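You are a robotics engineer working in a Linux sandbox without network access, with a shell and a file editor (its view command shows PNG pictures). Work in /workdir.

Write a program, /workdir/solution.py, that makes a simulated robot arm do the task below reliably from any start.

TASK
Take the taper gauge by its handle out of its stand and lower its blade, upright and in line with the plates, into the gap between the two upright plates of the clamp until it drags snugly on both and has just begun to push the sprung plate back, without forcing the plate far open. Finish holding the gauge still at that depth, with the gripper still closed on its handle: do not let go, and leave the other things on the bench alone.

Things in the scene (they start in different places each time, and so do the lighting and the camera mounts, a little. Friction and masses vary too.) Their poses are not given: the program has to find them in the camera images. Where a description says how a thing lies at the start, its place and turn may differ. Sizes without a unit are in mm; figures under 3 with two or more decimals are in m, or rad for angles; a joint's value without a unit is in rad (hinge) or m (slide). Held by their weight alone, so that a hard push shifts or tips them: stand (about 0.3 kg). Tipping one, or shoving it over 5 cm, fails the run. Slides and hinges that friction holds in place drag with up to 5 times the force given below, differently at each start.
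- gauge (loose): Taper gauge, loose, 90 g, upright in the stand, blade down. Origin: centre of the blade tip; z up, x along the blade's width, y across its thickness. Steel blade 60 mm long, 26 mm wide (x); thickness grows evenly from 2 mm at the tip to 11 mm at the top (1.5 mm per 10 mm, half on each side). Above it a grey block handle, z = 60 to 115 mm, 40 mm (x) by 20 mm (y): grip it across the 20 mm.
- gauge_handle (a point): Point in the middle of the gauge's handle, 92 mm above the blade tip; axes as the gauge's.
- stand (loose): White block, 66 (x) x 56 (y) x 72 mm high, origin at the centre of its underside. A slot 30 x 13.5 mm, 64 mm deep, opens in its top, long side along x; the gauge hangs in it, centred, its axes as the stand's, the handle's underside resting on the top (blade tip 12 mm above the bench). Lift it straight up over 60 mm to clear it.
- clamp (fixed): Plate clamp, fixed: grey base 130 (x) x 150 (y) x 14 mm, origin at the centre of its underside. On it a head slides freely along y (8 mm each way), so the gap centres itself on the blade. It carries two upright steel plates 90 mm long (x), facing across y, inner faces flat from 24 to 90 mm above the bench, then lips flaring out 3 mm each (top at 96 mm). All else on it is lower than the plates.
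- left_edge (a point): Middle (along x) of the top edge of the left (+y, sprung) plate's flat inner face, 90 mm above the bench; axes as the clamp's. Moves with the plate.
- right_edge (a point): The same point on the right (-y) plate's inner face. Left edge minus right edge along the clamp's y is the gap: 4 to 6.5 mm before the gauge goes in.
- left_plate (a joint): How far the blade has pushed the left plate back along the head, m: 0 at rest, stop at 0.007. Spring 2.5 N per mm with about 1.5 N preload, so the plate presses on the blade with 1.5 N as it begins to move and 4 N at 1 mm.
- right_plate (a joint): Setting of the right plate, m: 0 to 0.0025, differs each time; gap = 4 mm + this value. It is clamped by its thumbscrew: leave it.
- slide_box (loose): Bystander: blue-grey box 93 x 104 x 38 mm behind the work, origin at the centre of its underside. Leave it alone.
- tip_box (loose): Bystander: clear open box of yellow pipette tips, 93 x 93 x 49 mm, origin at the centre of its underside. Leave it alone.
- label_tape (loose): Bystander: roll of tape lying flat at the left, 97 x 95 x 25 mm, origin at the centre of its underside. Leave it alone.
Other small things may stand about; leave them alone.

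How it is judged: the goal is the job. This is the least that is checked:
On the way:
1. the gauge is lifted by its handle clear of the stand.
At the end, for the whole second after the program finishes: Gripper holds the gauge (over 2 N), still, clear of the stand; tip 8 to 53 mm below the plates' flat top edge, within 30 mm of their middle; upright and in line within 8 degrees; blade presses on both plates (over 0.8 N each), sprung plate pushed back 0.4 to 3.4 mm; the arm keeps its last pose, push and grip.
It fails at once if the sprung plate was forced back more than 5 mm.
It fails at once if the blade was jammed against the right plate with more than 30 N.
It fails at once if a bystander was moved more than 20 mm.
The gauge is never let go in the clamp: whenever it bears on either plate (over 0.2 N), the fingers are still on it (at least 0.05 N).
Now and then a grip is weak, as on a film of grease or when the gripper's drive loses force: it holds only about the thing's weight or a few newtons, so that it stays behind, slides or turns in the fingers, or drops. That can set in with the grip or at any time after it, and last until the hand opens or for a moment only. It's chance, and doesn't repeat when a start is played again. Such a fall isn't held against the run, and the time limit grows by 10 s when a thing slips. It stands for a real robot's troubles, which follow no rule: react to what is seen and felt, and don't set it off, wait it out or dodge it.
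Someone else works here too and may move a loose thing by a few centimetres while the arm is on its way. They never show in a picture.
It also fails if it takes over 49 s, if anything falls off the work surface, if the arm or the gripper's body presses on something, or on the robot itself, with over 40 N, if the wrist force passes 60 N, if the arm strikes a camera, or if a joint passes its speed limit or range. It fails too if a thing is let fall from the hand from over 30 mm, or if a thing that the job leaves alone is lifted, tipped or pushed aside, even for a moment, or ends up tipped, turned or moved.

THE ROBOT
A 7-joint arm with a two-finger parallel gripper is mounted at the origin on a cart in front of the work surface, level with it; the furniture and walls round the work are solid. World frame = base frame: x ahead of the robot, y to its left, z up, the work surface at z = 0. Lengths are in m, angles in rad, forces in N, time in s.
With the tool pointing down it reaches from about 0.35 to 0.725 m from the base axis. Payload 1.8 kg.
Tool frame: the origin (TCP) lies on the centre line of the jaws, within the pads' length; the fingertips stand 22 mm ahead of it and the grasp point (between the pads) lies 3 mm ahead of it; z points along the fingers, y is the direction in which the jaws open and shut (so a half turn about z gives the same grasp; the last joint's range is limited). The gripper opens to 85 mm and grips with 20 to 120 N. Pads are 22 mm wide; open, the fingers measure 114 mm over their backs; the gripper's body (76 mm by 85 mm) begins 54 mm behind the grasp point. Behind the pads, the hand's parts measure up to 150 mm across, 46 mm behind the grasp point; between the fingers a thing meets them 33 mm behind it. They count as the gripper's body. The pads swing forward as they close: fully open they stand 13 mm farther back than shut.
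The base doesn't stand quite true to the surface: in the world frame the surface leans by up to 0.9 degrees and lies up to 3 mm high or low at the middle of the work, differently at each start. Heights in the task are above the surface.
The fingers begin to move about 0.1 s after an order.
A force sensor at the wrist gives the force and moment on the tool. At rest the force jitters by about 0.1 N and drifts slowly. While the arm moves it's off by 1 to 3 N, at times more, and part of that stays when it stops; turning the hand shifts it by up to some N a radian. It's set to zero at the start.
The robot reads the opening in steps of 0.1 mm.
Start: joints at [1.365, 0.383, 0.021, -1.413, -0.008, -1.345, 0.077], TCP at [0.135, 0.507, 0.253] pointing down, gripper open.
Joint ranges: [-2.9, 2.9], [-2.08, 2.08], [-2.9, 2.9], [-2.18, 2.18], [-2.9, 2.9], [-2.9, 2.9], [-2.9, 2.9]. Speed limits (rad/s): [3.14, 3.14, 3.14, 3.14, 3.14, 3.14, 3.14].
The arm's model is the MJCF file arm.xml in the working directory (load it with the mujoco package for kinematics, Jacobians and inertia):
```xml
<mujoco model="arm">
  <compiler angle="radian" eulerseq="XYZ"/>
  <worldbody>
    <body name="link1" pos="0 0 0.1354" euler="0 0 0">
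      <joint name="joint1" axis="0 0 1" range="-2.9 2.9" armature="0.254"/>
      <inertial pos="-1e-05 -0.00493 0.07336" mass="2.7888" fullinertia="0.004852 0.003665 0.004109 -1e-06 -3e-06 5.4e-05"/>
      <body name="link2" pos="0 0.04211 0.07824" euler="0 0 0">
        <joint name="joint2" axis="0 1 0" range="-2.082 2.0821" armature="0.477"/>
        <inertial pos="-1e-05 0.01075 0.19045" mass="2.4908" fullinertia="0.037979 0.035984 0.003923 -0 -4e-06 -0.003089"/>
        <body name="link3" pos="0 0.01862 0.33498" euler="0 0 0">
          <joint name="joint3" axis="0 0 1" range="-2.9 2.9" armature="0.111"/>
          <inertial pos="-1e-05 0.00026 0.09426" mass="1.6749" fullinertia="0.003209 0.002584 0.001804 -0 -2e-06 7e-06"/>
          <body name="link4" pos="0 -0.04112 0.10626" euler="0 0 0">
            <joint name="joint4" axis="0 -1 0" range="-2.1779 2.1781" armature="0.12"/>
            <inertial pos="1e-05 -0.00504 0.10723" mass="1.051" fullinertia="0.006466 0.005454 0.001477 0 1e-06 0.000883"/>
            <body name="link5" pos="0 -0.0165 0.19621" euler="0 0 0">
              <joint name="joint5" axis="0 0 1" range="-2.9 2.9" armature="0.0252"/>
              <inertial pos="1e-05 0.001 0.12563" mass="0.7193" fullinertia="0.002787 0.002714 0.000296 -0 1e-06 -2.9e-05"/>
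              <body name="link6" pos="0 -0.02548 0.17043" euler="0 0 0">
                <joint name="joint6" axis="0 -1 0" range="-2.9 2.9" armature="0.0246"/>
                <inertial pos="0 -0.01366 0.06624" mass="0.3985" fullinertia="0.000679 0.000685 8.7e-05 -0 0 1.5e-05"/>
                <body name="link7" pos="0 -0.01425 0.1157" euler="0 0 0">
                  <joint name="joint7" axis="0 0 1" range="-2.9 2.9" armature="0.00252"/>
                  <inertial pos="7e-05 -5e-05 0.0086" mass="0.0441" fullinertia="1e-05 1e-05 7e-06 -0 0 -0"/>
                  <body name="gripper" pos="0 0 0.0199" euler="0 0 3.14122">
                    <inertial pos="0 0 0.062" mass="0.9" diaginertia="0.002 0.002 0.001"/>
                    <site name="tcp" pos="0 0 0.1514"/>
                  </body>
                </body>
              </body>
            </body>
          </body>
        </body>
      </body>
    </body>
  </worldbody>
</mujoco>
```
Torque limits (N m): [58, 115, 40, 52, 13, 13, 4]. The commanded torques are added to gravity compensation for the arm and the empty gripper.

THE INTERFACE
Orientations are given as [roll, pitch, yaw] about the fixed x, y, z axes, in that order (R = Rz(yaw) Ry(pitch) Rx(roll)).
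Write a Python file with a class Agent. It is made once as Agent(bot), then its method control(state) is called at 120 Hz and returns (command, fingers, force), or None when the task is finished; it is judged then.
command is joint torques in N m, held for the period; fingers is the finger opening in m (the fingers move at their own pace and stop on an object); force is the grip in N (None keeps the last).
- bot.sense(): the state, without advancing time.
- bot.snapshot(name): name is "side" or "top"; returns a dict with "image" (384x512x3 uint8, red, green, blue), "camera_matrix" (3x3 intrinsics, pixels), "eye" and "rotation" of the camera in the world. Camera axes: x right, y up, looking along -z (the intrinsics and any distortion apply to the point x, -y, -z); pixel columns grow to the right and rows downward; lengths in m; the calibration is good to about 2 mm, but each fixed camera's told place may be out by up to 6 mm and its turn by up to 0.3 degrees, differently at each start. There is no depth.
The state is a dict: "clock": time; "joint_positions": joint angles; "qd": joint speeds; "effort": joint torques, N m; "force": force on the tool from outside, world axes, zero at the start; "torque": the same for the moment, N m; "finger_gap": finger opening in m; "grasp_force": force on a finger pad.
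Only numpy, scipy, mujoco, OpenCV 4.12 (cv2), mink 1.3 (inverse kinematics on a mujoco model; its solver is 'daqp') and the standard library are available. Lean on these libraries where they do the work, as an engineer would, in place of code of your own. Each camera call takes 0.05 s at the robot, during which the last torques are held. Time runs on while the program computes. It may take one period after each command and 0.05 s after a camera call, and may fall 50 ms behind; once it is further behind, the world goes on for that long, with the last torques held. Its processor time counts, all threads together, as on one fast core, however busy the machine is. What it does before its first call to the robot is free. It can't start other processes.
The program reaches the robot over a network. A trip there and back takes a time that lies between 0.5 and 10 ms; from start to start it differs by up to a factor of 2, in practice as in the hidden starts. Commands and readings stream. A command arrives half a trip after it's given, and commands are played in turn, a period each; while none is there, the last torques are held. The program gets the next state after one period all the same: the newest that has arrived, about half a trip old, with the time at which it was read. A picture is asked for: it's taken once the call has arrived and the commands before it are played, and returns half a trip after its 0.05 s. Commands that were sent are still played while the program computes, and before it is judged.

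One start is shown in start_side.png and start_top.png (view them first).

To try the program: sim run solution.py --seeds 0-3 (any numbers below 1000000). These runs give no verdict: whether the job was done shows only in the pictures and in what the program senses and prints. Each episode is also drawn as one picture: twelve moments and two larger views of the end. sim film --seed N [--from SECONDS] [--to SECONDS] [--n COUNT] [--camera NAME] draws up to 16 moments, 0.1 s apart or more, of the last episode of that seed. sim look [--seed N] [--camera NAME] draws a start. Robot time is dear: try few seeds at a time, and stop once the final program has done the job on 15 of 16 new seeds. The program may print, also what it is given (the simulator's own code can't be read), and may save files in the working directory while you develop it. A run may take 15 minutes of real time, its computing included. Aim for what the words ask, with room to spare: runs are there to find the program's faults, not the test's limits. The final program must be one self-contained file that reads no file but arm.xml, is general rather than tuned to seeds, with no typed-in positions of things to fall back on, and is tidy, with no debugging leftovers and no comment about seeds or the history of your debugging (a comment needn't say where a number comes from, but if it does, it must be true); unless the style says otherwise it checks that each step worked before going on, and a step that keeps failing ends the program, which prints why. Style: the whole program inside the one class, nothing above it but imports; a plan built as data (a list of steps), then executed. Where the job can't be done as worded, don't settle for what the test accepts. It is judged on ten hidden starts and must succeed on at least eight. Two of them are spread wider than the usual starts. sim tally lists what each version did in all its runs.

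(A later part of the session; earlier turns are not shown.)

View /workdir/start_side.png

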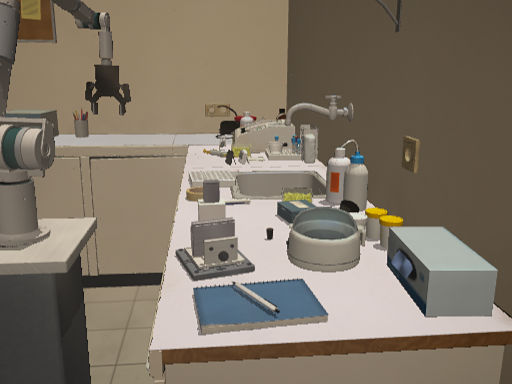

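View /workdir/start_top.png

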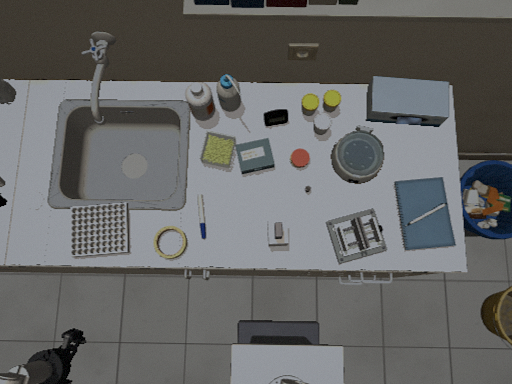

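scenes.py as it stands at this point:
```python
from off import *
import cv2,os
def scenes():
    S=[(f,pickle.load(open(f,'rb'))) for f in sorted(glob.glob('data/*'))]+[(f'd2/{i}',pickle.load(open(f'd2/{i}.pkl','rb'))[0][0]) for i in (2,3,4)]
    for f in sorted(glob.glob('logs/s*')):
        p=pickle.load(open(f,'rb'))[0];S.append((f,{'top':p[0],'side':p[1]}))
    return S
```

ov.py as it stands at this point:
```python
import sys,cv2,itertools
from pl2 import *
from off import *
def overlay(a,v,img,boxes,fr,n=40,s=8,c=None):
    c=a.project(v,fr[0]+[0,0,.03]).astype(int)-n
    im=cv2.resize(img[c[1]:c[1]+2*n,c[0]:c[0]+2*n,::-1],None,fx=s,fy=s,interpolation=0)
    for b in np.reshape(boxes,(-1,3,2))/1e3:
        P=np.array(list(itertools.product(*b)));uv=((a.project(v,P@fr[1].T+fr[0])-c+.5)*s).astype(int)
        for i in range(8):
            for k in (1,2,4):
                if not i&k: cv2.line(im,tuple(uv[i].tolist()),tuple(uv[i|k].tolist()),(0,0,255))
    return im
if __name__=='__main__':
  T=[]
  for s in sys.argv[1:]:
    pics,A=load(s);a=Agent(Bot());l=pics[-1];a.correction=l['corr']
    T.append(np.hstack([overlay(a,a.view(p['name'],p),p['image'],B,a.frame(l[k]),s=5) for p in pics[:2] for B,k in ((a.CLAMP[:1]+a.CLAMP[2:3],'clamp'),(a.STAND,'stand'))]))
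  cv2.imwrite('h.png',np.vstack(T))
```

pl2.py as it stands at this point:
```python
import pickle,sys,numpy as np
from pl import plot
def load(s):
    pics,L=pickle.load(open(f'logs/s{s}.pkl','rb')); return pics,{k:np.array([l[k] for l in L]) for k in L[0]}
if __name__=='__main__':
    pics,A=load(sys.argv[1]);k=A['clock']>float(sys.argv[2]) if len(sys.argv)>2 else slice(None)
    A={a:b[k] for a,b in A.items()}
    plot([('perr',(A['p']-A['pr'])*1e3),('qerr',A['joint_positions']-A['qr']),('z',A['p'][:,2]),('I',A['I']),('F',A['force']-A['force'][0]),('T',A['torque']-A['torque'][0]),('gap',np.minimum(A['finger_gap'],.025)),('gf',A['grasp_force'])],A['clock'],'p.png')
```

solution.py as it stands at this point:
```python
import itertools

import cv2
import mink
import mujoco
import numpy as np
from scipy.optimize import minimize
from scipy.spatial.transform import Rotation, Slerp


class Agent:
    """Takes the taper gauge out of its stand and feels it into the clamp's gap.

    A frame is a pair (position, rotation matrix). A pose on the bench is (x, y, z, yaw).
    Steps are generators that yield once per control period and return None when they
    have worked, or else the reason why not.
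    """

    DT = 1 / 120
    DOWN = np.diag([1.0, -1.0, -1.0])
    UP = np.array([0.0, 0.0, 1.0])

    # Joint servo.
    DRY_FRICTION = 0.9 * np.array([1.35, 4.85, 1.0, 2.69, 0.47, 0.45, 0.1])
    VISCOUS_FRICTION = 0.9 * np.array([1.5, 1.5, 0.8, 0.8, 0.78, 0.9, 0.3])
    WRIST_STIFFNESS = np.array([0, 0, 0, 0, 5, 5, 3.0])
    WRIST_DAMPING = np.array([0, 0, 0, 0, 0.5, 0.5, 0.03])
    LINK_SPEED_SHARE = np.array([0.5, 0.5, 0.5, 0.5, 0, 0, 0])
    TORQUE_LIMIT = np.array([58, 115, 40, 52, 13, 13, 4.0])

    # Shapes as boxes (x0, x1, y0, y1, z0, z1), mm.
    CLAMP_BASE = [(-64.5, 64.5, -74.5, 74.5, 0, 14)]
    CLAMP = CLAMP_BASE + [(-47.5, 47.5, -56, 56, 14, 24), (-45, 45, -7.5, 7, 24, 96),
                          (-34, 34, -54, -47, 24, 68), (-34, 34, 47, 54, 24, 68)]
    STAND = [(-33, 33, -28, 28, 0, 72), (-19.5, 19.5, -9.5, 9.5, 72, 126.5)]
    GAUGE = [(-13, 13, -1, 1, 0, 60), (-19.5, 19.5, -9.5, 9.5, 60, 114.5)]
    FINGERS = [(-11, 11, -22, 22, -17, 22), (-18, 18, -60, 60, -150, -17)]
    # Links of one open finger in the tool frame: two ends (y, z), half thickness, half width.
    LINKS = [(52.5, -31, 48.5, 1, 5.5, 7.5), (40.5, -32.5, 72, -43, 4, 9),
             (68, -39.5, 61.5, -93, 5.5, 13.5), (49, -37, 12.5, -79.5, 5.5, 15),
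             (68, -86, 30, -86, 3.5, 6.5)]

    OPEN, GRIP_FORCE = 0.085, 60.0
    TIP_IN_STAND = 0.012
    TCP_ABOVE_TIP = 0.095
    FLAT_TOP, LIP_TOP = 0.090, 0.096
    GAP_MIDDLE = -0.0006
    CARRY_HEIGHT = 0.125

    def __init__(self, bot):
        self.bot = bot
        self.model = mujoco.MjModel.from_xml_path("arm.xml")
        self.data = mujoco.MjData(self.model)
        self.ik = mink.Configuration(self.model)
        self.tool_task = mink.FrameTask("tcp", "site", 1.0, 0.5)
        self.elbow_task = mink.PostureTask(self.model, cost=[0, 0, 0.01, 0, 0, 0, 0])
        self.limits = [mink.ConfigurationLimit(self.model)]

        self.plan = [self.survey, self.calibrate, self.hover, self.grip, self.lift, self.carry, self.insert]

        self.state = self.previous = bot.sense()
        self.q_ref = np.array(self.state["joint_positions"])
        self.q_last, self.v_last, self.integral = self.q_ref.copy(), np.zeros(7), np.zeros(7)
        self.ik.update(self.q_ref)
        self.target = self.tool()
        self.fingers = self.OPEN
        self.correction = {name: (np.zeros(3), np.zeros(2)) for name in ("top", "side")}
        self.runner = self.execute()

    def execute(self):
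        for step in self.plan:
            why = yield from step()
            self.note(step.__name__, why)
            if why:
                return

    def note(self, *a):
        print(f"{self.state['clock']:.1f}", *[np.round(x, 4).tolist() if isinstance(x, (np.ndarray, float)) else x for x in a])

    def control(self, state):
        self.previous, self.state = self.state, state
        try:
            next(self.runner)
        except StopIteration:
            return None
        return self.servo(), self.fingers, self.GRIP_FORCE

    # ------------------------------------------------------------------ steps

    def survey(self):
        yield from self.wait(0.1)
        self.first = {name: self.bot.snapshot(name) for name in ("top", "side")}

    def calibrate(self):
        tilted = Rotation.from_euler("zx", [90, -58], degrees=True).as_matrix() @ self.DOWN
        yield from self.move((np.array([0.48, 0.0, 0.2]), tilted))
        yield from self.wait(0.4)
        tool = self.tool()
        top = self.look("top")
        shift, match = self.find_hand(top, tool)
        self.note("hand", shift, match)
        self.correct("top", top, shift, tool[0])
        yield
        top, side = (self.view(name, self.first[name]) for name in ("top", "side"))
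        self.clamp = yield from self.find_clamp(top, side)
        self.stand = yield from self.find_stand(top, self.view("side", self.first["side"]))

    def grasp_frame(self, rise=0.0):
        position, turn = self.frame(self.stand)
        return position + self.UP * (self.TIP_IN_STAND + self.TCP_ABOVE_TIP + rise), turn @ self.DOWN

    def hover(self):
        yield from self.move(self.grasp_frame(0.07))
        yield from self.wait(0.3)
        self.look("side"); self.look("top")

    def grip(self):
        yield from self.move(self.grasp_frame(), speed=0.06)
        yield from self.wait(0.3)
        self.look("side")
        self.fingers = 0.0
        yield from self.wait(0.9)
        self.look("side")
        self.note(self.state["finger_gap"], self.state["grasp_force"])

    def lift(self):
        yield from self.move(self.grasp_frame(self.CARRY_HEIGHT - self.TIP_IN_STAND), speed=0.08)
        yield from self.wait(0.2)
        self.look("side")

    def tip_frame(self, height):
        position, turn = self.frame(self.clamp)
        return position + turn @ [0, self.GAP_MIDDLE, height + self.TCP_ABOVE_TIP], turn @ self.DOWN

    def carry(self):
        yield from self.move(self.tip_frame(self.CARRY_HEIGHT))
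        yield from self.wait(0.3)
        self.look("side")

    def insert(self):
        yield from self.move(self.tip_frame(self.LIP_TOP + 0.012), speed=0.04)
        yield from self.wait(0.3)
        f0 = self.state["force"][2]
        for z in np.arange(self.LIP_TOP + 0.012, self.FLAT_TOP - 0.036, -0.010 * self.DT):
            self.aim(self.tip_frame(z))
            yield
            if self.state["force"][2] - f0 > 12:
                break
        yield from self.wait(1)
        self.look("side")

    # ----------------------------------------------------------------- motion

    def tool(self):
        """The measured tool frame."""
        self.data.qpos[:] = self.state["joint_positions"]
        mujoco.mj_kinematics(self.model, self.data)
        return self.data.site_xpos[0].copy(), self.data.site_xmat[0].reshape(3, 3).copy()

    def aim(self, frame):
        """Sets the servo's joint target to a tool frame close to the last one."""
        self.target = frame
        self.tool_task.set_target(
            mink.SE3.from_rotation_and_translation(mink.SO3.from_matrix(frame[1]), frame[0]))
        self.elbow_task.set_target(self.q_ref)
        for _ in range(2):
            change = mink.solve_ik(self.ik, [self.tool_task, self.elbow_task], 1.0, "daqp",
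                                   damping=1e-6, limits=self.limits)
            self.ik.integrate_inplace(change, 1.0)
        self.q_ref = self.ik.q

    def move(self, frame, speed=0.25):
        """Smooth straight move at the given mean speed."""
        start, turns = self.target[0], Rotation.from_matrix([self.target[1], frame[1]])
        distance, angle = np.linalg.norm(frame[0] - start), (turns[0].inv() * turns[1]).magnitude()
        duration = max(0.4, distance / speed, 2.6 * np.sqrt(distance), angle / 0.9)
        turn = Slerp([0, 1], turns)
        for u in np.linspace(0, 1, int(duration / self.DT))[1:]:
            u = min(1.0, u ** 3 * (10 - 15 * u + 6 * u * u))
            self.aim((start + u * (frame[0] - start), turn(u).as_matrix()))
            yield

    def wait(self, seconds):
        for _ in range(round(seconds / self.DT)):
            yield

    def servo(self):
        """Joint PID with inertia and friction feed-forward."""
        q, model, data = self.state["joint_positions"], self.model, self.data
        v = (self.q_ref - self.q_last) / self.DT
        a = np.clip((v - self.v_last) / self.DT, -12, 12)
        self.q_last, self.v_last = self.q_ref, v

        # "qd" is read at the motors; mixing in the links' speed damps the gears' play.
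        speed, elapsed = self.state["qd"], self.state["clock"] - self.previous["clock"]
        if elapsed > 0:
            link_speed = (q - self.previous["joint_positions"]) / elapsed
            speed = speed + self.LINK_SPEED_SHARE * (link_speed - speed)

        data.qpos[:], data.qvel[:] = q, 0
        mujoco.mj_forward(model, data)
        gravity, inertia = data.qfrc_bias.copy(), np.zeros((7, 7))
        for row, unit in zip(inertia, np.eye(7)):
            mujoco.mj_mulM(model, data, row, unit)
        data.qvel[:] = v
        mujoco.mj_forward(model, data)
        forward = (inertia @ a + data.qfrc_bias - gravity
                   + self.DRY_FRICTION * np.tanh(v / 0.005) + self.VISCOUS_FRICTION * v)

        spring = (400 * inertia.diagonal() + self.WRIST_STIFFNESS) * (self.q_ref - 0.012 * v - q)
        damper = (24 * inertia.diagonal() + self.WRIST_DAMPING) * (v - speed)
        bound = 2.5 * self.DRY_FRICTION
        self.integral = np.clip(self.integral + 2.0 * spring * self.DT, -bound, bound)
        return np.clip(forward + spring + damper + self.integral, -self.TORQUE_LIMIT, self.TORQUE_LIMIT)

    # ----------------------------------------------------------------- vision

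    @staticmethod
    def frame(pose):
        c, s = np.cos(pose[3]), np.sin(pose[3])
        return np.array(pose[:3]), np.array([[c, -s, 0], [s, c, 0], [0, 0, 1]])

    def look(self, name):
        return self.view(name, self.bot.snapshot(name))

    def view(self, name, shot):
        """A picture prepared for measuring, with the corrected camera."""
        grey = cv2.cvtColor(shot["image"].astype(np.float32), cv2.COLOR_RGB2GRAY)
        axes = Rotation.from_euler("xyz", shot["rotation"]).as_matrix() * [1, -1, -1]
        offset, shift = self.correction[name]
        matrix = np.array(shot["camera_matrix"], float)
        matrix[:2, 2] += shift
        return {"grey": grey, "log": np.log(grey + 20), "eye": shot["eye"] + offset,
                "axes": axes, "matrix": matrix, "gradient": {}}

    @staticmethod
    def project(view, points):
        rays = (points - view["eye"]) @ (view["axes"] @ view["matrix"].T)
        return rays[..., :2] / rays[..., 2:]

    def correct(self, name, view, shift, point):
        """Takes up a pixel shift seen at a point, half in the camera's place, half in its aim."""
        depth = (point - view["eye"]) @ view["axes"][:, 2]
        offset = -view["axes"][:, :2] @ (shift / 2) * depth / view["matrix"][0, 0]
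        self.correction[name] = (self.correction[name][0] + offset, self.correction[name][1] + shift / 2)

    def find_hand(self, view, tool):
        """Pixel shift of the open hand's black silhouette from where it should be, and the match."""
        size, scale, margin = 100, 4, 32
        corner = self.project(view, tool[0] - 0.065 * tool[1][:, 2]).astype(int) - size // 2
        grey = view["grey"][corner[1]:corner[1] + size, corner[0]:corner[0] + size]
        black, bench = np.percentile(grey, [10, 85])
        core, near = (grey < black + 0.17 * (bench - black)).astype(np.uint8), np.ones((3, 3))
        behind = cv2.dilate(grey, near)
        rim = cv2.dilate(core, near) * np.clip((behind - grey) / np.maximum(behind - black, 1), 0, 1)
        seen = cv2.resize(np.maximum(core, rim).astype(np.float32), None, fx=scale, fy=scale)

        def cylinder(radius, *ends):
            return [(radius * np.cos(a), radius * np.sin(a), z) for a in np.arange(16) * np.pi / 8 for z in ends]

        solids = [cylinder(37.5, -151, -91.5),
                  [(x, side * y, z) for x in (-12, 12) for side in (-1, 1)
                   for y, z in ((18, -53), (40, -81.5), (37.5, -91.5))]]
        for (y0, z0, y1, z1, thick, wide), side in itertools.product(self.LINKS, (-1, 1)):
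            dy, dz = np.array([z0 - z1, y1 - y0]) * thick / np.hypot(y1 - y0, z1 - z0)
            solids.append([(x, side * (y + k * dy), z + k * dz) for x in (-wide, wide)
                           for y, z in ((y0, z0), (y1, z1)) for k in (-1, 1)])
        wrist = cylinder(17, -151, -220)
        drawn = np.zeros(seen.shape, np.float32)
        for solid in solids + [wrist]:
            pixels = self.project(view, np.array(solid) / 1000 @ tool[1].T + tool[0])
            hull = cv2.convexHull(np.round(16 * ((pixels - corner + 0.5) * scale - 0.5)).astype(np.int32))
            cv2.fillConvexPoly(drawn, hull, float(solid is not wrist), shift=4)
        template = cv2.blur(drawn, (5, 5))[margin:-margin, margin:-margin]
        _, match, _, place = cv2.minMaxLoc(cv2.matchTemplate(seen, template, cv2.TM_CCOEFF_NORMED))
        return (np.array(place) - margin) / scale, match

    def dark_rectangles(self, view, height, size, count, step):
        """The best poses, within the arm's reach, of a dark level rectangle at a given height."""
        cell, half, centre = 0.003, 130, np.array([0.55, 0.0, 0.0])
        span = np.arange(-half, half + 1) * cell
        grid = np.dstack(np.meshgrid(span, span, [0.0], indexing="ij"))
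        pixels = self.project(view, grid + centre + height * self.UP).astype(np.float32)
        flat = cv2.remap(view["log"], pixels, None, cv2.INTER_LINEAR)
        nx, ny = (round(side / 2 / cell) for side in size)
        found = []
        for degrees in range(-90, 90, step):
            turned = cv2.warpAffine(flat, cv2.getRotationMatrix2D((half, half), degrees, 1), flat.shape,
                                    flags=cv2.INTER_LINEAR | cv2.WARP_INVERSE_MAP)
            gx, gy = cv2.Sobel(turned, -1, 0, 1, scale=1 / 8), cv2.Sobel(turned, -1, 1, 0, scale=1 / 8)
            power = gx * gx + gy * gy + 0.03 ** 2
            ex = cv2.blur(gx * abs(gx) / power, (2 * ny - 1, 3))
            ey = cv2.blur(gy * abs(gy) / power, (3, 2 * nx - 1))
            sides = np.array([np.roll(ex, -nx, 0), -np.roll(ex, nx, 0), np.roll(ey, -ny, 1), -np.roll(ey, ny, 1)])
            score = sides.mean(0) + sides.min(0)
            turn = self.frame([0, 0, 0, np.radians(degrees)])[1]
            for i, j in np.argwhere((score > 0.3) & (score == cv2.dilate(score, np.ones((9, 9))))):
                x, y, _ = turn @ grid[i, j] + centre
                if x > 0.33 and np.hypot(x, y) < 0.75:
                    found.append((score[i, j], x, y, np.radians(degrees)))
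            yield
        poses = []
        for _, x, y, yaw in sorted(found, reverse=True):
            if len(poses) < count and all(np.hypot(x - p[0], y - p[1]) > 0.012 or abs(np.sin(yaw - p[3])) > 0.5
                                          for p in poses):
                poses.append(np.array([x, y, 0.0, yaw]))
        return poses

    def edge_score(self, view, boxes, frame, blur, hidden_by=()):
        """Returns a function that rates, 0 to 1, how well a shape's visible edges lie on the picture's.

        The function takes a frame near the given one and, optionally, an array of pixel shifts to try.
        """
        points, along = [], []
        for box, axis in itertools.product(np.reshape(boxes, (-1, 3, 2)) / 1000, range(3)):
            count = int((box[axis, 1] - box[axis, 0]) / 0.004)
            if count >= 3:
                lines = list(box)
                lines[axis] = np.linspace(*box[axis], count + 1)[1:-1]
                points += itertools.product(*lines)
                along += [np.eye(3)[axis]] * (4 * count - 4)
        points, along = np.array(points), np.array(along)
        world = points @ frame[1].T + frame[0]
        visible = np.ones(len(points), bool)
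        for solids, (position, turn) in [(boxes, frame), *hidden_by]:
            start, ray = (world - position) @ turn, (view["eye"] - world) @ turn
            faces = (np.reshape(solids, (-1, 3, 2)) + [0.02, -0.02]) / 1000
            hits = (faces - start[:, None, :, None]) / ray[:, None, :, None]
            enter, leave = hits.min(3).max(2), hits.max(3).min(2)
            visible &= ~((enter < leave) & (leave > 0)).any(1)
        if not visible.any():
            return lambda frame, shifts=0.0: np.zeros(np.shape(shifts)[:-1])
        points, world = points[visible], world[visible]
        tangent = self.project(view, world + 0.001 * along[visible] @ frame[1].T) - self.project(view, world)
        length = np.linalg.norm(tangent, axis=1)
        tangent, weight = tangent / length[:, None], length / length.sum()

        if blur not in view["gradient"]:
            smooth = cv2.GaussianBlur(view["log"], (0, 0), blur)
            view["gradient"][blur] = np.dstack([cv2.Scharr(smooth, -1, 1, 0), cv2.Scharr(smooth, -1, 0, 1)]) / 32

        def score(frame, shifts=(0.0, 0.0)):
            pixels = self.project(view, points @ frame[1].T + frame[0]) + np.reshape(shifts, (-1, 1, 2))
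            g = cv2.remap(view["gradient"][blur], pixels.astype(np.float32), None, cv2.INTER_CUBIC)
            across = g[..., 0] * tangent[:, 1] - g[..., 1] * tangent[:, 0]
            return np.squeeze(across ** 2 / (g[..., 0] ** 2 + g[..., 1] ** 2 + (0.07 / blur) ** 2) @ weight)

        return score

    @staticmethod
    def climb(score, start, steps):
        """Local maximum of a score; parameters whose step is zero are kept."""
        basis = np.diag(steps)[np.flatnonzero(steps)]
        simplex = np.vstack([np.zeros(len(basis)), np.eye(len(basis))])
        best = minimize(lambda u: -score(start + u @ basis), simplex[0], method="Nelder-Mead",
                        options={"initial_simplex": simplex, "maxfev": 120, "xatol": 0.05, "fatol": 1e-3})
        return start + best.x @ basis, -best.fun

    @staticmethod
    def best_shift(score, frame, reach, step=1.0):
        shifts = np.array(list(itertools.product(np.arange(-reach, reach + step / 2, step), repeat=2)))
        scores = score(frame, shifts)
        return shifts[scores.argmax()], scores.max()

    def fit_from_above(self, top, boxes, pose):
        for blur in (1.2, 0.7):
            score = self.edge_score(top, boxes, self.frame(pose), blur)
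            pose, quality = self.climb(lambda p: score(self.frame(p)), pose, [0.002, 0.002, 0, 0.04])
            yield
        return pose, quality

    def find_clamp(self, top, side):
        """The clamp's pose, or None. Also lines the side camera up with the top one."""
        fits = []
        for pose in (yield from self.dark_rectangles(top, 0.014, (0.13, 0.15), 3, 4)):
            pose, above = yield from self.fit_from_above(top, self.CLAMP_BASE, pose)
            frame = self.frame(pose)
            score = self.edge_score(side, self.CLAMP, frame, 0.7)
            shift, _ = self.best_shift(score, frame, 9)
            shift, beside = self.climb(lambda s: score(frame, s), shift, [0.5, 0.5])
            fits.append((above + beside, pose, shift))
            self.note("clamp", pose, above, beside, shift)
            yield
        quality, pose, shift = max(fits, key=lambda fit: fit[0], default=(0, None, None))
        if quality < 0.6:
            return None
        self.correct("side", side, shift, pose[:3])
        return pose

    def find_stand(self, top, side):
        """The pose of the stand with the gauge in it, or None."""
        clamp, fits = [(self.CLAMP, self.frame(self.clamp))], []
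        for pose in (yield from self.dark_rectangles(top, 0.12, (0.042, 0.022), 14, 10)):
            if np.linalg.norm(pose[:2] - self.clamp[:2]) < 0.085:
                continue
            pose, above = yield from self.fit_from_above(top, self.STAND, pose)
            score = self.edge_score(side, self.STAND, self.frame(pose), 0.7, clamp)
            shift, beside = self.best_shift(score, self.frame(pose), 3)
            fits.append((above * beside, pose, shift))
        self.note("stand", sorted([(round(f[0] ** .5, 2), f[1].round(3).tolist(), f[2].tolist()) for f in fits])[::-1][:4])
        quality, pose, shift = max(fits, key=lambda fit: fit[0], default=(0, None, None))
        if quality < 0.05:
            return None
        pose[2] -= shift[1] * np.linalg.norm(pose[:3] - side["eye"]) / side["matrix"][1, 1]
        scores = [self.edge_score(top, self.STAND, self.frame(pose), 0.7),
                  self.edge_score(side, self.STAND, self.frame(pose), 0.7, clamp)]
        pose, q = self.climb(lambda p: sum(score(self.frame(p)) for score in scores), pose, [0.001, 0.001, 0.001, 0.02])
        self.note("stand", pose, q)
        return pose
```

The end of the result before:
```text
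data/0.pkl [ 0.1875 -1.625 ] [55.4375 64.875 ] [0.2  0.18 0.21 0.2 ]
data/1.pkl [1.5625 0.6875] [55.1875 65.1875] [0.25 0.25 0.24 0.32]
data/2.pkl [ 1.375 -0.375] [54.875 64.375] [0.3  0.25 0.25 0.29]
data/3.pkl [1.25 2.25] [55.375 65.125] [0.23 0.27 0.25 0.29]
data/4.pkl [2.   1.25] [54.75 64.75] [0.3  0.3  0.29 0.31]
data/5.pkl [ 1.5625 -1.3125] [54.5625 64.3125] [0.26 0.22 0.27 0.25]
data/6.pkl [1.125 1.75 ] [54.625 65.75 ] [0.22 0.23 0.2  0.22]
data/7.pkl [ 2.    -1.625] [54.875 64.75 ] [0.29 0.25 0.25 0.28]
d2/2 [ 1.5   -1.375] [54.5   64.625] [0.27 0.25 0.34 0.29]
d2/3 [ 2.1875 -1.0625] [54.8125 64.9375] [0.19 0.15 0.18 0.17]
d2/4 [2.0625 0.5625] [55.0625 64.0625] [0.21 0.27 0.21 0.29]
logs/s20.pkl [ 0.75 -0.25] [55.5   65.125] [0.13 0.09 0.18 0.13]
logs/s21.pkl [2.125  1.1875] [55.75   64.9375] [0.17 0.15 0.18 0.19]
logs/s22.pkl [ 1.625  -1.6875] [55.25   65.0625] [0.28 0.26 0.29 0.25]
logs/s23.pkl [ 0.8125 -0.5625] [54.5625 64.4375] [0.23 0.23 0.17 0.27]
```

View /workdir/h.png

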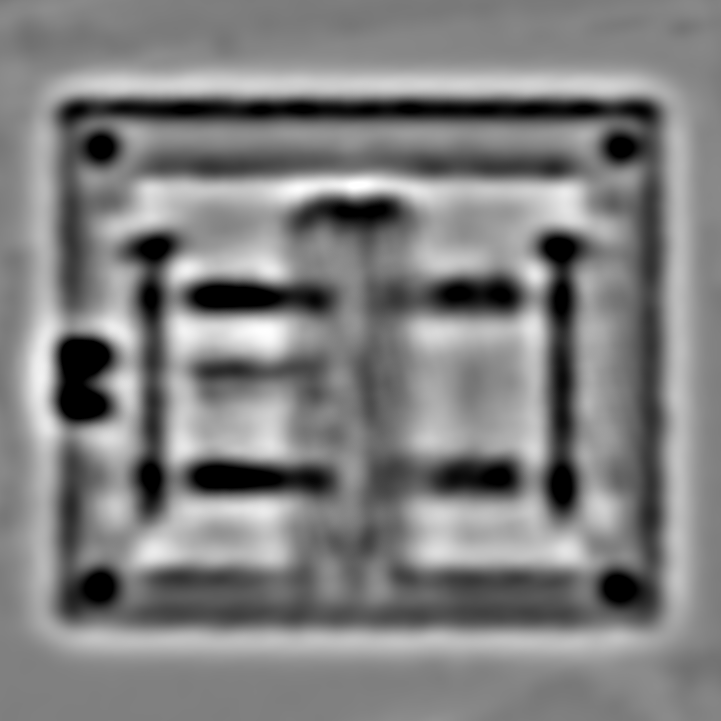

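```bash
cd /workdir; python - <<'E'
s=open('solution.py').read()
a=s.index('    def __init__'); b=s.index('    # ----------------------------------------------------------------- motion')
s=s[:a]+'''    def __init__(self, bot):
        self.bot = bot
        self.model = mujoco.MjModel.from_xml_path("arm.xml")
        self.data = mujoco.MjData(self.model)
        self.ik = mink.Configuration(self.model)
        self.tool_task = mink.FrameTask("tcp", "site", 1.0, 0.5)
        self.elbow_task = mink.PostureTask(self.model, cost=[0, 0, 0.01, 0, 0, 0, 0])
        self.limits = [mink.ConfigurationLimit(self.model)]

        measure = [self.carry, self.inspect, self.insert, self.confirm]
        take = [self.grip, self.lift] + measure
        fetch = [self.locate_stand, self.hover, self.straddle] + take
        look_again = [self.stand_back, self.survey]
        self.plan = [self.survey, self.calibrate, self.locate_clamp] + fetch
        # Fault: the plan that replaces what was left of the current one.
        self.recoveries = {
            "hand not seen": self.plan[1:],
            "clamp not found": look_again + [self.locate_clamp] + fetch,
            "gauge not found": look_again + fetch,
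            "stand has moved": look_again + fetch,
            "way down blocked": look_again + fetch,
            "handle missed": look_again + fetch,
            "gauge lost": look_again + fetch,
            "grip is weak": [self.put_back, self.straddle] + take,
            "gauge not seen in the hand": [self.withdraw] + measure[1:],
            "gap missed": [self.withdraw, self.shift_aim] + measure[1:],
            "gauge sits badly": [self.withdraw] + measure[1:],
        }

        self.shots, self.clamp, self.stand = {}, None, None
        self.correction = {name: (np.zeros(3), np.zeros(2)) for name in ("top", "side")}
        self.slope = np.zeros(2)
        self.in_hand = np.zeros(3)
        self.aim_offsets = itertools.cycle([0.0, 0.005, -0.005, 0.010, -0.010])
        self.aim_offset = next(self.aim_offsets)
        self.fingers, self.grip_force = self.OPEN, self.GRIP_FORCE

        self.state = self.previous = bot.sense()
        self.forces = deque([self.state["force"]], maxlen=24)
        self.q_ref = np.array(self.state["joint_positions"])
        self.q_last, self.v_last, self.integral = self.q_ref.copy(), np.zeros(7), np.zeros(7)
        self.ik.update(self.q_ref)
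        self.target = self.tool()
        self.runner = self.execute()

    def control(self, state):
        self.previous, self.state = self.state, state
        self.forces.append(state["force"])
        try:
            next(self.runner)
        except StopIteration:
            return None
        return self.servo(), self.fingers, self.grip_force

    def execute(self):
        steps, faults = deque(self.plan), Counter()
        while steps:
            step = steps.popleft()
            fault = yield from step()
            self.note(step.__name__)
            if fault:
                faults[fault] += 1
                if fault not in self.recoveries or faults[fault] > self.RETRIES:
                    self.report(f"giving up at {step.__name__}: {fault}")
                    return
                self.report(f"{step.__name__}: {fault}, trying again")
                steps = deque(self.recoveries[fault])

    def report(self, text):
        print(f"{self.state['clock']:.1f} s: {text}")

    def note(self, *a):
        print(f"  {self.state['clock']:.1f}", *[np.round(x, 4).tolist() if isinstance(x, (np.ndarray, float)) else x for x in a])

    # ------------------------------------------------------------------ steps

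    def survey(self):
        """Pictures of the bench with the arm out of the way."""
        yield from self.wait(0.1)
        self.shots = {name: self.bot.snapshot(name) for name in ("top", "side")}

    def calibrate(self):
        """Shows the open hand to the top camera and corrects that camera's pose by it."""
        turn = Rotation.from_euler("zx", [90, -58], degrees=True).as_matrix() @ self.DOWN
        yield from self.move((np.array(next(self.SHOW_PLACES)), turn))
        yield from self.wait(0.25)
        tool, top = self.tool(), self.look("top")
        shift, match = self.find_hand(top, tool)
        self.note("hand", shift, match)
        if match < 0.8:
            return "hand not seen"
        self.correct("top", top, shift, tool[0])

    def locate_clamp(self):
        self.clamp = yield from self.find_clamp(self.surveyed("top"), self.surveyed("side"))
        if self.clamp is None:
            return "clamp not found"

    def locate_stand(self):
        stand = yield from self.find_stand(self.surveyed("top"), self.surveyed("side"))
        if stand is None:
            return "gauge not found"
        self.stand = stand
        # The bench's lean, from the two heights; discounted, because they are noisy.
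        span = stand[:3] - self.clamp[:3]
        self.slope = np.clip(span[2] * span[:2] / (span[:2] @ span[:2] + 0.2 ** 2), -0.015, 0.015)

    def hover(self):
        yield from self.move(self.over_stand(0.065))
        yield from self.wait(0.1)
        if self.stand_has_moved():
            return "stand has moved"

    def straddle(self):
        """Lowers the open fingers to either side of the handle."""
        yield from self.wait(0.1)
        if (yield from self.move(self.over_stand(0), speed=0.06, until=self.pressed(6))):
            return "way down blocked"
        yield from self.wait(0.1)
        if self.stand_has_moved():
            return "stand has moved"

    def grip(self):
        self.fingers, self.in_hand = 0.0, np.zeros(3)
        for _ in self.wait(1.2):
            yield
            if self.state["grasp_force"] > 0.8 * self.grip_force:
                break
        yield from self.wait(0.15)
        if abs(self.state["finger_gap"] - self.HANDLE_THICKNESS) > 0.002:
            return "handle missed"
        if self.grip_is_weak():
            return "grip is weak"

    def lift(self):
        """Straight up, so far that a gauge still between the pads must be clear of the stand."""
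        yield from self.move(self.over_stand(self.CARRY_HEIGHT - self.TIP_IN_STAND), until=self.grip_is_weak)
        if self.hand_is_empty():
            return "gauge lost"
        if self.grip_is_weak():
            return "grip is weak"

    def carry(self):
        yield from self.move(self.over_gap(self.CARRY_HEIGHT), until=self.hand_is_empty)
        if self.hand_is_empty():
            return "gauge lost"

    def inspect(self):
        """Measures how the gauge sits in the fingers, so that the hand can make up for it."""
        yield from self.wait(0.1)
        in_hand = yield from self.find_in_hand()
        if self.hand_is_empty():
            return "gauge lost"
        if in_hand is None:
            return "gauge not seen in the hand"
        self.in_hand = in_hand

    def insert(self):
        """Lowers the blade until the drag shows that the sprung plate has begun to give."""
        height = self.LIP_TOP + 0.010
        yield from self.move(self.over_gap(height), until=self.hand_is_empty)
        yield from self.wait(0.25)
        rest, travel, drag = self.force(24), [], []
        for tick in itertools.count():
            height -= self.FEED * self.DT * min(1, tick / 20)
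            self.aim(self.over_gap(height))
            yield
            travel.append(-self.tool()[0][2])
            drag.append(self.state["force"][2] - rest[2])
            pressing = self.force(12)[2] - rest[2]
            if self.hand_is_empty():
                return "gauge lost"
            if tick % 4 == 0 and self.is_snug(np.array(travel), np.array(drag)):
                return None
            if pressing > self.DRAG_LIMIT or self.FLAT_TOP - height > (0.038 if pressing < 0.5 else 0.052):
                self.note("miss", height, pressing)
                return "gap missed"

    def confirm(self):
        """Checks in the side picture that the gauge stands upright and deep enough in the gap."""
        yield from self.wait(0.4)
        in_hand = yield from self.find_in_hand()
        if self.hand_is_empty():
            return "gauge lost"
        if in_hand is not None:
            self.in_hand = in_hand
        tip, turn = self.gauge_frame(self.tool(), self.in_hand)
        depth, lean = self.clamp[2] + self.FLAT_TOP - tip[2], np.degrees(np.arccos(min(1.0, turn[2, 2])))
        if not 0.012 < depth < 0.050 or lean > 6:
            return "gauge sits badly"
        self.report(f"done: blade snug {1000 * depth:.0f} mm deep, leaning {lean:.1f} degrees, "
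                    f"grip {self.state['grasp_force']:.0f} N")

    def put_back(self):
        """Lowers the gauge into the stand again and opens the hand."""
        yield from self.move(self.over_stand(0), speed=0.07, until=self.pressed(4))
        self.fingers = self.OPEN
        yield from self.wait(0.7)

    def withdraw(self):
        position, turn = self.target
        rise = self.over_gap(self.CARRY_HEIGHT)[0][2] - position[2]
        yield from self.move((position + rise * self.UP, turn), speed=0.06)

    def shift_aim(self):
        self.aim_offset = next(self.aim_offsets)
        yield from self.move(self.over_gap(self.CARRY_HEIGHT))

    def stand_back(self):
        """Opens the hand and takes the arm out of the cameras' way."""
        self.fingers = self.OPEN
        yield from self.wait(0.4)
        position, turn = self.target
        yield from self.move((np.r_[position[:2], max(position[2], 0.2)], turn))
        yield from self.move((np.array(self.PARK), self.DOWN), speed=0.3)

    # -------------------------------------------------------- places and feel

    def over_stand(self, rise):
        """The tool frame that grips the gauge in the stand, raised by so much."""
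        position, turn = self.frame(self.stand)
        return position + self.UP * (self.TIP_IN_STAND + self.TCP_ABOVE_TIP + rise), turn @ self.DOWN

    def over_gap(self, height):
        """The tool frame that holds the blade upright, in line with the gap, its tip at this height."""
        position, turn = self.frame(self.clamp)
        tip = position + turn @ [0, self.GAP_MIDDLE + self.aim_offset, height]
        tip[:2] -= self.slope * self.LIP_TOP
        offset, twist = self.gauge_frame((np.zeros(3), np.eye(3)), self.in_hand)
        return tip - turn @ twist.T @ offset, turn @ twist.T

    def gauge_frame(self, tool, in_hand):
        """The gauge's frame when it has slid (along its width, upwards) and turned between the pads."""
        across, up, angle = in_hand
        c, s = np.cos(angle), np.sin(angle)
        turn = tool[1] @ self.DOWN @ np.array([[c, 0, s], [0, 1, 0], [-s, 0, c]])
        return tool[0] + turn @ [across, 0, up - self.TCP_ABOVE_TIP], turn

    def force(self, periods):
        return np.mean(list(self.forces)[-periods:], axis=0)

    def pressed(self, newtons):
        """A test of whether the hand is being pushed up by this much more than now."""
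        rest = self.force(12)[2]
        return lambda: self.force(4)[2] - rest > newtons

    def hand_is_empty(self):
        return self.state["finger_gap"] < self.HANDLE_THICKNESS - 0.005

    def grip_is_weak(self):
        return self.state["grasp_force"] < 0.5 * self.GRIP_FORCE

    def is_snug(self, travel, drag):
        """Whether the blade has gone far enough past the point where it met both plates.

        There the drag steps up by the spring's preload, and it then grows evenly with the spring.
        """
        def level(start, stop):
            return drag[(travel >= start) & (travel <= stop)].mean()

        now = travel[-1]
        if now - travel[0] < 0.004 + self.SNUG_TRAVEL or drag[-12:].mean() < 0.9:
            return False
        onsets = np.arange(travel[0] + 0.003, now - 0.001, 0.0004)
        past = travel - onsets[:, None]
        design = np.dstack([np.ones_like(past), past > 0, 100 * np.maximum(past, 0)])
        moments = drag @ design
        fits = np.linalg.solve(design.transpose(0, 2, 1) @ design, moments[..., None])[..., 0]
        best = (fits * moments).sum(1).argmax()
        onset, base = onsets[best], fits[best, 0]
        if now - onset < self.SNUG_TRAVEL:
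            return False
        first, earlier, last = (level(*span) - base for span in (
            (onset + 0.0004, onset + 0.002), (now - 0.004, now - 0.003), (now - 0.001, now)))
        # The drag must have grown: were it level, the gauge would be sliding in the fingers.
        snug = last > max(1.8 * first, 0.9) and earlier > 0.6 * last
        if snug: self.note("snug", now - onset, first, earlier, last, fits[best])
        return snug

'''+s[b:]
s=s.replace("import itertools\n","import itertools\nfrom collections import Counter, deque\n")
a=s.index('    OPEN, GRIP_FORCE');b=s.index('    def __init__')
s=s[:a]+'''    SCREWS = np.array([(x, y, 0.017) for x in (-0.055, 0.055) for y in (-0.065, 0.065)])

    OPEN, GRIP_FORCE = 0.085, 60.0
    HANDLE_THICKNESS = 0.020
    TIP_IN_STAND = 0.012
    TCP_ABOVE_TIP = 0.095
    FLAT_TOP, LIP_TOP = 0.090, 0.096
    GAP_MIDDLE = -0.0006  # half the right plate's mean setting
    CARRY_HEIGHT = 0.130  # of the blade's tip
    FEED = 0.012  # m/s
    SNUG_TRAVEL = 0.008  # on the taper this pushes the sprung plate back by 1.2 mm
    DRAG_LIMIT = 5.0
    RETRIES = 3
    SHOW_PLACES = itertools.cycle([(0.48, 0.0, 0.2), (0.48, 0.12, 0.22)])
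    PARK = (0.25, 0.40, 0.25)

'''+s[b:]
a=s.index('    def move(');b=s.index('    def wait(')
s=s[:a]+'''    def move(self, frame, speed=0.25, until=None):
        """Smooth straight move. Brakes and returns True if the test `until` comes true on the way."""
        start, turns = self.target[0], Rotation.from_matrix([self.target[1], frame[1]])
        distance, angle = np.linalg.norm(frame[0] - start), (turns[0].inv() * turns[1]).magnitude()
        duration = max(0.3, distance / speed, 2.6 * np.sqrt(distance), angle / 0.9, 1.2 * np.sqrt(angle))
        turn, progress, pace, stopped = Slerp([0, 1], turns), 0.0, 1.0, False
        while progress < 1 and pace > 0:
            stopped = stopped or bool(until and until())
            if stopped:
                pace -= self.DT / (0.04 + 0.6 * distance / duration)
            progress = min(1.0, progress + max(pace, 0) * self.DT / duration)
            u = min(1.0, progress ** 3 * (10 - 15 * progress + 6 * progress ** 2))
            self.aim((start + u * (frame[0] - start), turn(u).as_matrix()))
            yield
        return stopped

'''+s[b:]
s=s.replace('''    def view(self, name, shot):''','''    def surveyed(self, name):
        return self.view(name, self.shots[name])

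    def view(self, name, shot):''')
s=s.replace('''blur, hidden_by=()):''','''blur, hidden_by=(), outline=False):''')
s=s.replace('''an array of pixel shifts to try.
''','''an array of pixel shifts to try.
        With `outline`, only the silhouette of a dark convex shape counts.
''')
s=s.replace("visible &= ~((enter < leave) & (leave > 0)).any(1)","visible &= ~((enter < leave) & (outline | (leave > 0))).any(1)")
s=s.replace('''        tangent = self.project(view, world + 0.001 * along[visible] @ frame[1].T) - self.project(view, world)
        length = np.linalg.norm(tangent, axis=1)
        tangent, weight = tangent / length[:, None], length / length.sum()
''','''        places = self.project(view, world)
        tangent = self.project(view, world + 0.001 * along[visible] @ frame[1].T) - places
        length = np.linalg.norm(tangent, axis=1)
        normal, weight = tangent[:, ::-1] * [1, -1] / length[:, None], length / length.sum()
        normal[((places - places.mean(0)) * normal).sum(1) < 0] *= -1
''')
s=s.replace('''            across = g[..., 0] * tangent[:, 1] - g[..., 1] * tangent[:, 0]
            return np.squeeze(across ** 2 / (g[..., 0] ** 2 + g[..., 1] ** 2 + (0.07 / blur) ** 2) @ weight)''','''            across = g[..., 0] * normal[:, 0] + g[..., 1] * normal[:, 1]
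            strength = across * (abs(across) if outline else across)
            return np.squeeze(strength / (g[..., 0] ** 2 + g[..., 1] ** 2 + (0.07 / blur) ** 2) @ weight)''')
a=s.index('    def fit_from_above');b=s.index('    def find_stand')
s=s[:a]+'''    def find_clamp(self, top, side):
        """The clamp's pose, or None. Also lines the side camera up with the top one."""
        spots = cv2.GaussianBlur(top["log"], (0, 0), 1.6) - cv2.GaussianBlur(top["log"], (0, 0), 0.7)

        def screws(frame):
            pixels = self.project(top, self.SCREWS @ frame[1].T + frame[0]).astype(np.float32)
            return np.tanh(cv2.remap(spots, pixels[None], None, cv2.INTER_CUBIC) / 0.25).mean()

        fits = []
        for pose in (yield from self.dark_rectangles(top, 0.014, (0.13, 0.15), 5, 4)):
            for blur, share in ((1.2, 0.0), (0.7, 0.6)):
                base = self.edge_score(top, self.CLAMP[:1], self.frame(pose), blur, outline=True)
                pose, above = self.climb(lambda p: base(self.frame(p)) + share * screws(self.frame(p)),
                                         pose, [0.002, 0.002, 0, 0.03])
                yield
            frame = self.frame(pose)
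            score = self.edge_score(side, self.CLAMP, frame, 0.7)
            shift, _ = self.best_shift(score, frame, 9)
            shift, beside = self.climb(lambda s: score(frame, s), shift, [0.5, 0.5])
            fits.append((above + 0.5 * beside, pose, shift))
            yield
        self.note("clamp", [(round(float(f[0]), 2), f[1].round(4).tolist(), f[2].round(1).tolist()) for f in sorted(fits, key=lambda f: -f[0])[:2]])
        quality, pose, shift = max(fits, key=lambda fit: fit[0], default=(0, None, None))
        if quality < 0.6:
            return None
        self.correct("side", side, shift, pose[:3])
        return pose

'''+s[b:]
s=s.replace('''            pose, above = yield from self.fit_from_above(top, self.STAND, pose)
''','''            for blur in (1.2, 0.7):
                score = self.edge_score(top, self.STAND, self.frame(pose), blur)
                pose, above = self.climb(lambda p: score(self.frame(p)), pose, [0.002, 0.002, 0, 0.04])
                yield
''')
s=s.replace("sorted([(round(f[0] ** .5, 2), f[1].round(3).tolist(), f[2].tolist()) for f in fits])[::-1][:4]","sorted([(round(float(f[0]) ** .5, 2), f[1][:2].round(3).tolist()) for f in fits])[::-1][:3]").replace("if quality < 0.05:","if quality < 0.33 ** 2:")
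s=s.replace('''    CLAMP_BASE = [(-64.5, 64.5, -74.5, 74.5, 0, 14)]
    CLAMP = CLAMP_BASE + [(-47.5, 47.5, -56, 56, 14, 24), (-45, 45, -7.5, 7, 24, 96),
                          (-34, 34, -54, -47, 24, 68), (-34, 34, 47, 54, 24, 68)]''','''    CLAMP = [(-64.5, 64.5, -74.5, 74.5, 0, 14), (-47.5, 47.5, -56, 56, 14, 24), (-45, 45, -7.5, 7, 24, 96),
             (-34, 34, -54, -47, 24, 68), (-34, 34, 47, 54, 24, 68)]''')
s=s.replace("    FINGERS = [(-11, 11, -22, 22, -17, 22), (-18, 18, -60, 60, -150, -17)]\n","")
s+='''
    def finger_boxes(self):
        """The hand as it is now, in the tool frame."""
        half = 500 * self.state["finger_gap"]
        tip = 23 - 13 * (half / 42.5) ** 2
        return [(-12, 12, half, half + 13, tip - 39, tip), (-12, 12, -half - 13, -half, tip - 39, tip),
                (-19, 19, -half - 32, half + 32, -150, tip - 45)]

    def stand_has_moved(self):
        """Whether the side camera sees the stand elsewhere than where it was found."""
        frame = self.frame(self.stand)
        hiding = [(self.CLAMP, self.frame(self.clamp)), (self.finger_boxes(), self.tool())]
        score = self.edge_score(self.look("side"), self.STAND, frame, 0.7, hiding)
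        _, here = self.best_shift(score, frame, 0.5, 0.5)
        shift, elsewhere = self.best_shift(score, frame, 20)
        self.note("moved?", float(here), shift, float(elsewhere))
        return elsewhere > here + 0.04 and abs(shift).max() > 1

    def find_in_hand(self):
        """How the gauge has slid and turned between the pads (see gauge_frame), or None."""
        tool, side = self.tool(), self.look("side")
        hiding = [(self.CLAMP, self.frame(self.clamp)), (self.finger_boxes(), tool)]
        changed = cv2.dilate(abs(cv2.blur(side["log"] - self.surveyed("side")["log"], (2, 2))), np.ones((3, 3)))
        side["mask"] = np.clip(changed / 0.04 - 1, 0, 1)
        for (box, (position, turn)) in ((box, frame) for boxes, frame in hiding + [(self.STAND[:1], self.frame(self.stand))] for box in boxes):
            corners = np.array(list(itertools.product(*np.reshape(box, (3, 2))))) / 1000 @ turn.T + position
            if np.linalg.norm(position - side["eye"]) < np.linalg.norm(tool[0] - side["eye"]) + 0.05:
                cv2.fillConvexPoly(side["mask"], cv2.convexHull(np.round(self.project(side, corners)).astype(np.int32)), 0)

        def refine(in_hand):
            score = self.edge_score(side, self.GAUGE, self.gauge_frame(tool, in_hand), 0.7)
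            return self.climb(lambda h: score(self.gauge_frame(tool, h)), in_hand, [0.001, 0.001, 0.02])

        known, known_quality = refine(self.in_hand)
        yield
        slides = np.array(list(itertools.product(np.arange(-0.02, 0.021, 0.002), np.arange(-0.04, 0.015, 0.002))))
        guesses = []
        for angle in np.radians(np.arange(-40, 41, 4)):
            frame = self.gauge_frame(tool, [0, 0, angle])
            shifts = self.project(side, frame[0] + slides @ frame[1].T[::2]) - self.project(side, frame[0])
            scores = self.edge_score(side, self.GAUGE, frame, 0.7)(frame, shifts)
            guesses.append((scores.max(), np.r_[slides[scores.argmax()], angle]))
            if len(guesses) % 3 == 0:
                yield
        best, quality = refine(max(guesses, key=lambda guess: guess[0])[1])
        self.note("in hand", known, known_quality, best, quality)
        if quality < known_quality + 0.04:
            best, quality = known, known_quality
        return best if quality > 0.1 else None
'''
s=s.replace('''            view["gradient"][blur] = np.dstack([cv2.Scharr(smooth, -1, 1, 0), cv2.Scharr(smooth, -1, 0, 1)]) / 32''','''            view["gradient"][blur] = np.dstack([cv2.Scharr(smooth, -1, *order) * view["mask"] / 32
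                                                for order in ((1, 0), (0, 1))])''').replace('"gradient": {}}','"mask": 1.0, "gradient": {}}')
open('solution.py','w').write(s)
E
cat > t1.py <<'E'
from scenes import *
from ov import overlay
from pl2 import load
for f,d in scenes():
    a=Agent(Bot());print(f);a.shots=d;run(a.locate_clamp());run(a.locate_stand())
T=[]
for s in (20,21,22,23):
    pics,A=load(s);S=[p for p in pics if p['name']=='side'];a=Agent(Bot());a.shots={'side':S[0]};print(s)
    for k in (1,2,4,5,6):
        p=S[k];a.state=p['s'];a.correction=p['corr'];a.clamp=p['clamp'];a.stand=p['stand'];a.bot.snapshot=lambda n:p;t=time.time()
        if k<3: a.stand_has_moved()
        else:
            h=run(a.find_in_hand()); T.append(overlay(a,a.look('side'),p['image'],a.GAUGE,a.gauge_frame(a.tool(),h if h is not None else np.zeros(3)),n=45,s=4))
    print(time.time()-t)
    z=A['p'][:,2];i0=np.flatnonzero(z>.2025)[-1]+30;F=A['force'][i0:,2]-A['force'][i0:i0+24,2].mean();z=z[i0+40:];F=F[40:]
    for i in range(4,len(z),4):
        if a.is_snug(-z[:i],F[:i]): print('stop',.185-z[i]);break
cv2.imwrite('h.png',np.vstack([np.hstack(T[i::3]) for i in range(3)]))
E
python t1.py
```

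View /workdir/h.png

```text
Traceback (most recent call last):
  File "/workdir/t1.py", line 5, in <module>
    a=Agent(Bot());print(f);a.shots=d;run(a.locate_clamp());run(a.locate_stand())
  File "/workdir/solution.py", line 96, in __init__
    self.forces = deque([self.state["force"]], maxlen=24)
                         ~~~~~~~~~~^^^^^^^^^
KeyError: 'force'
```

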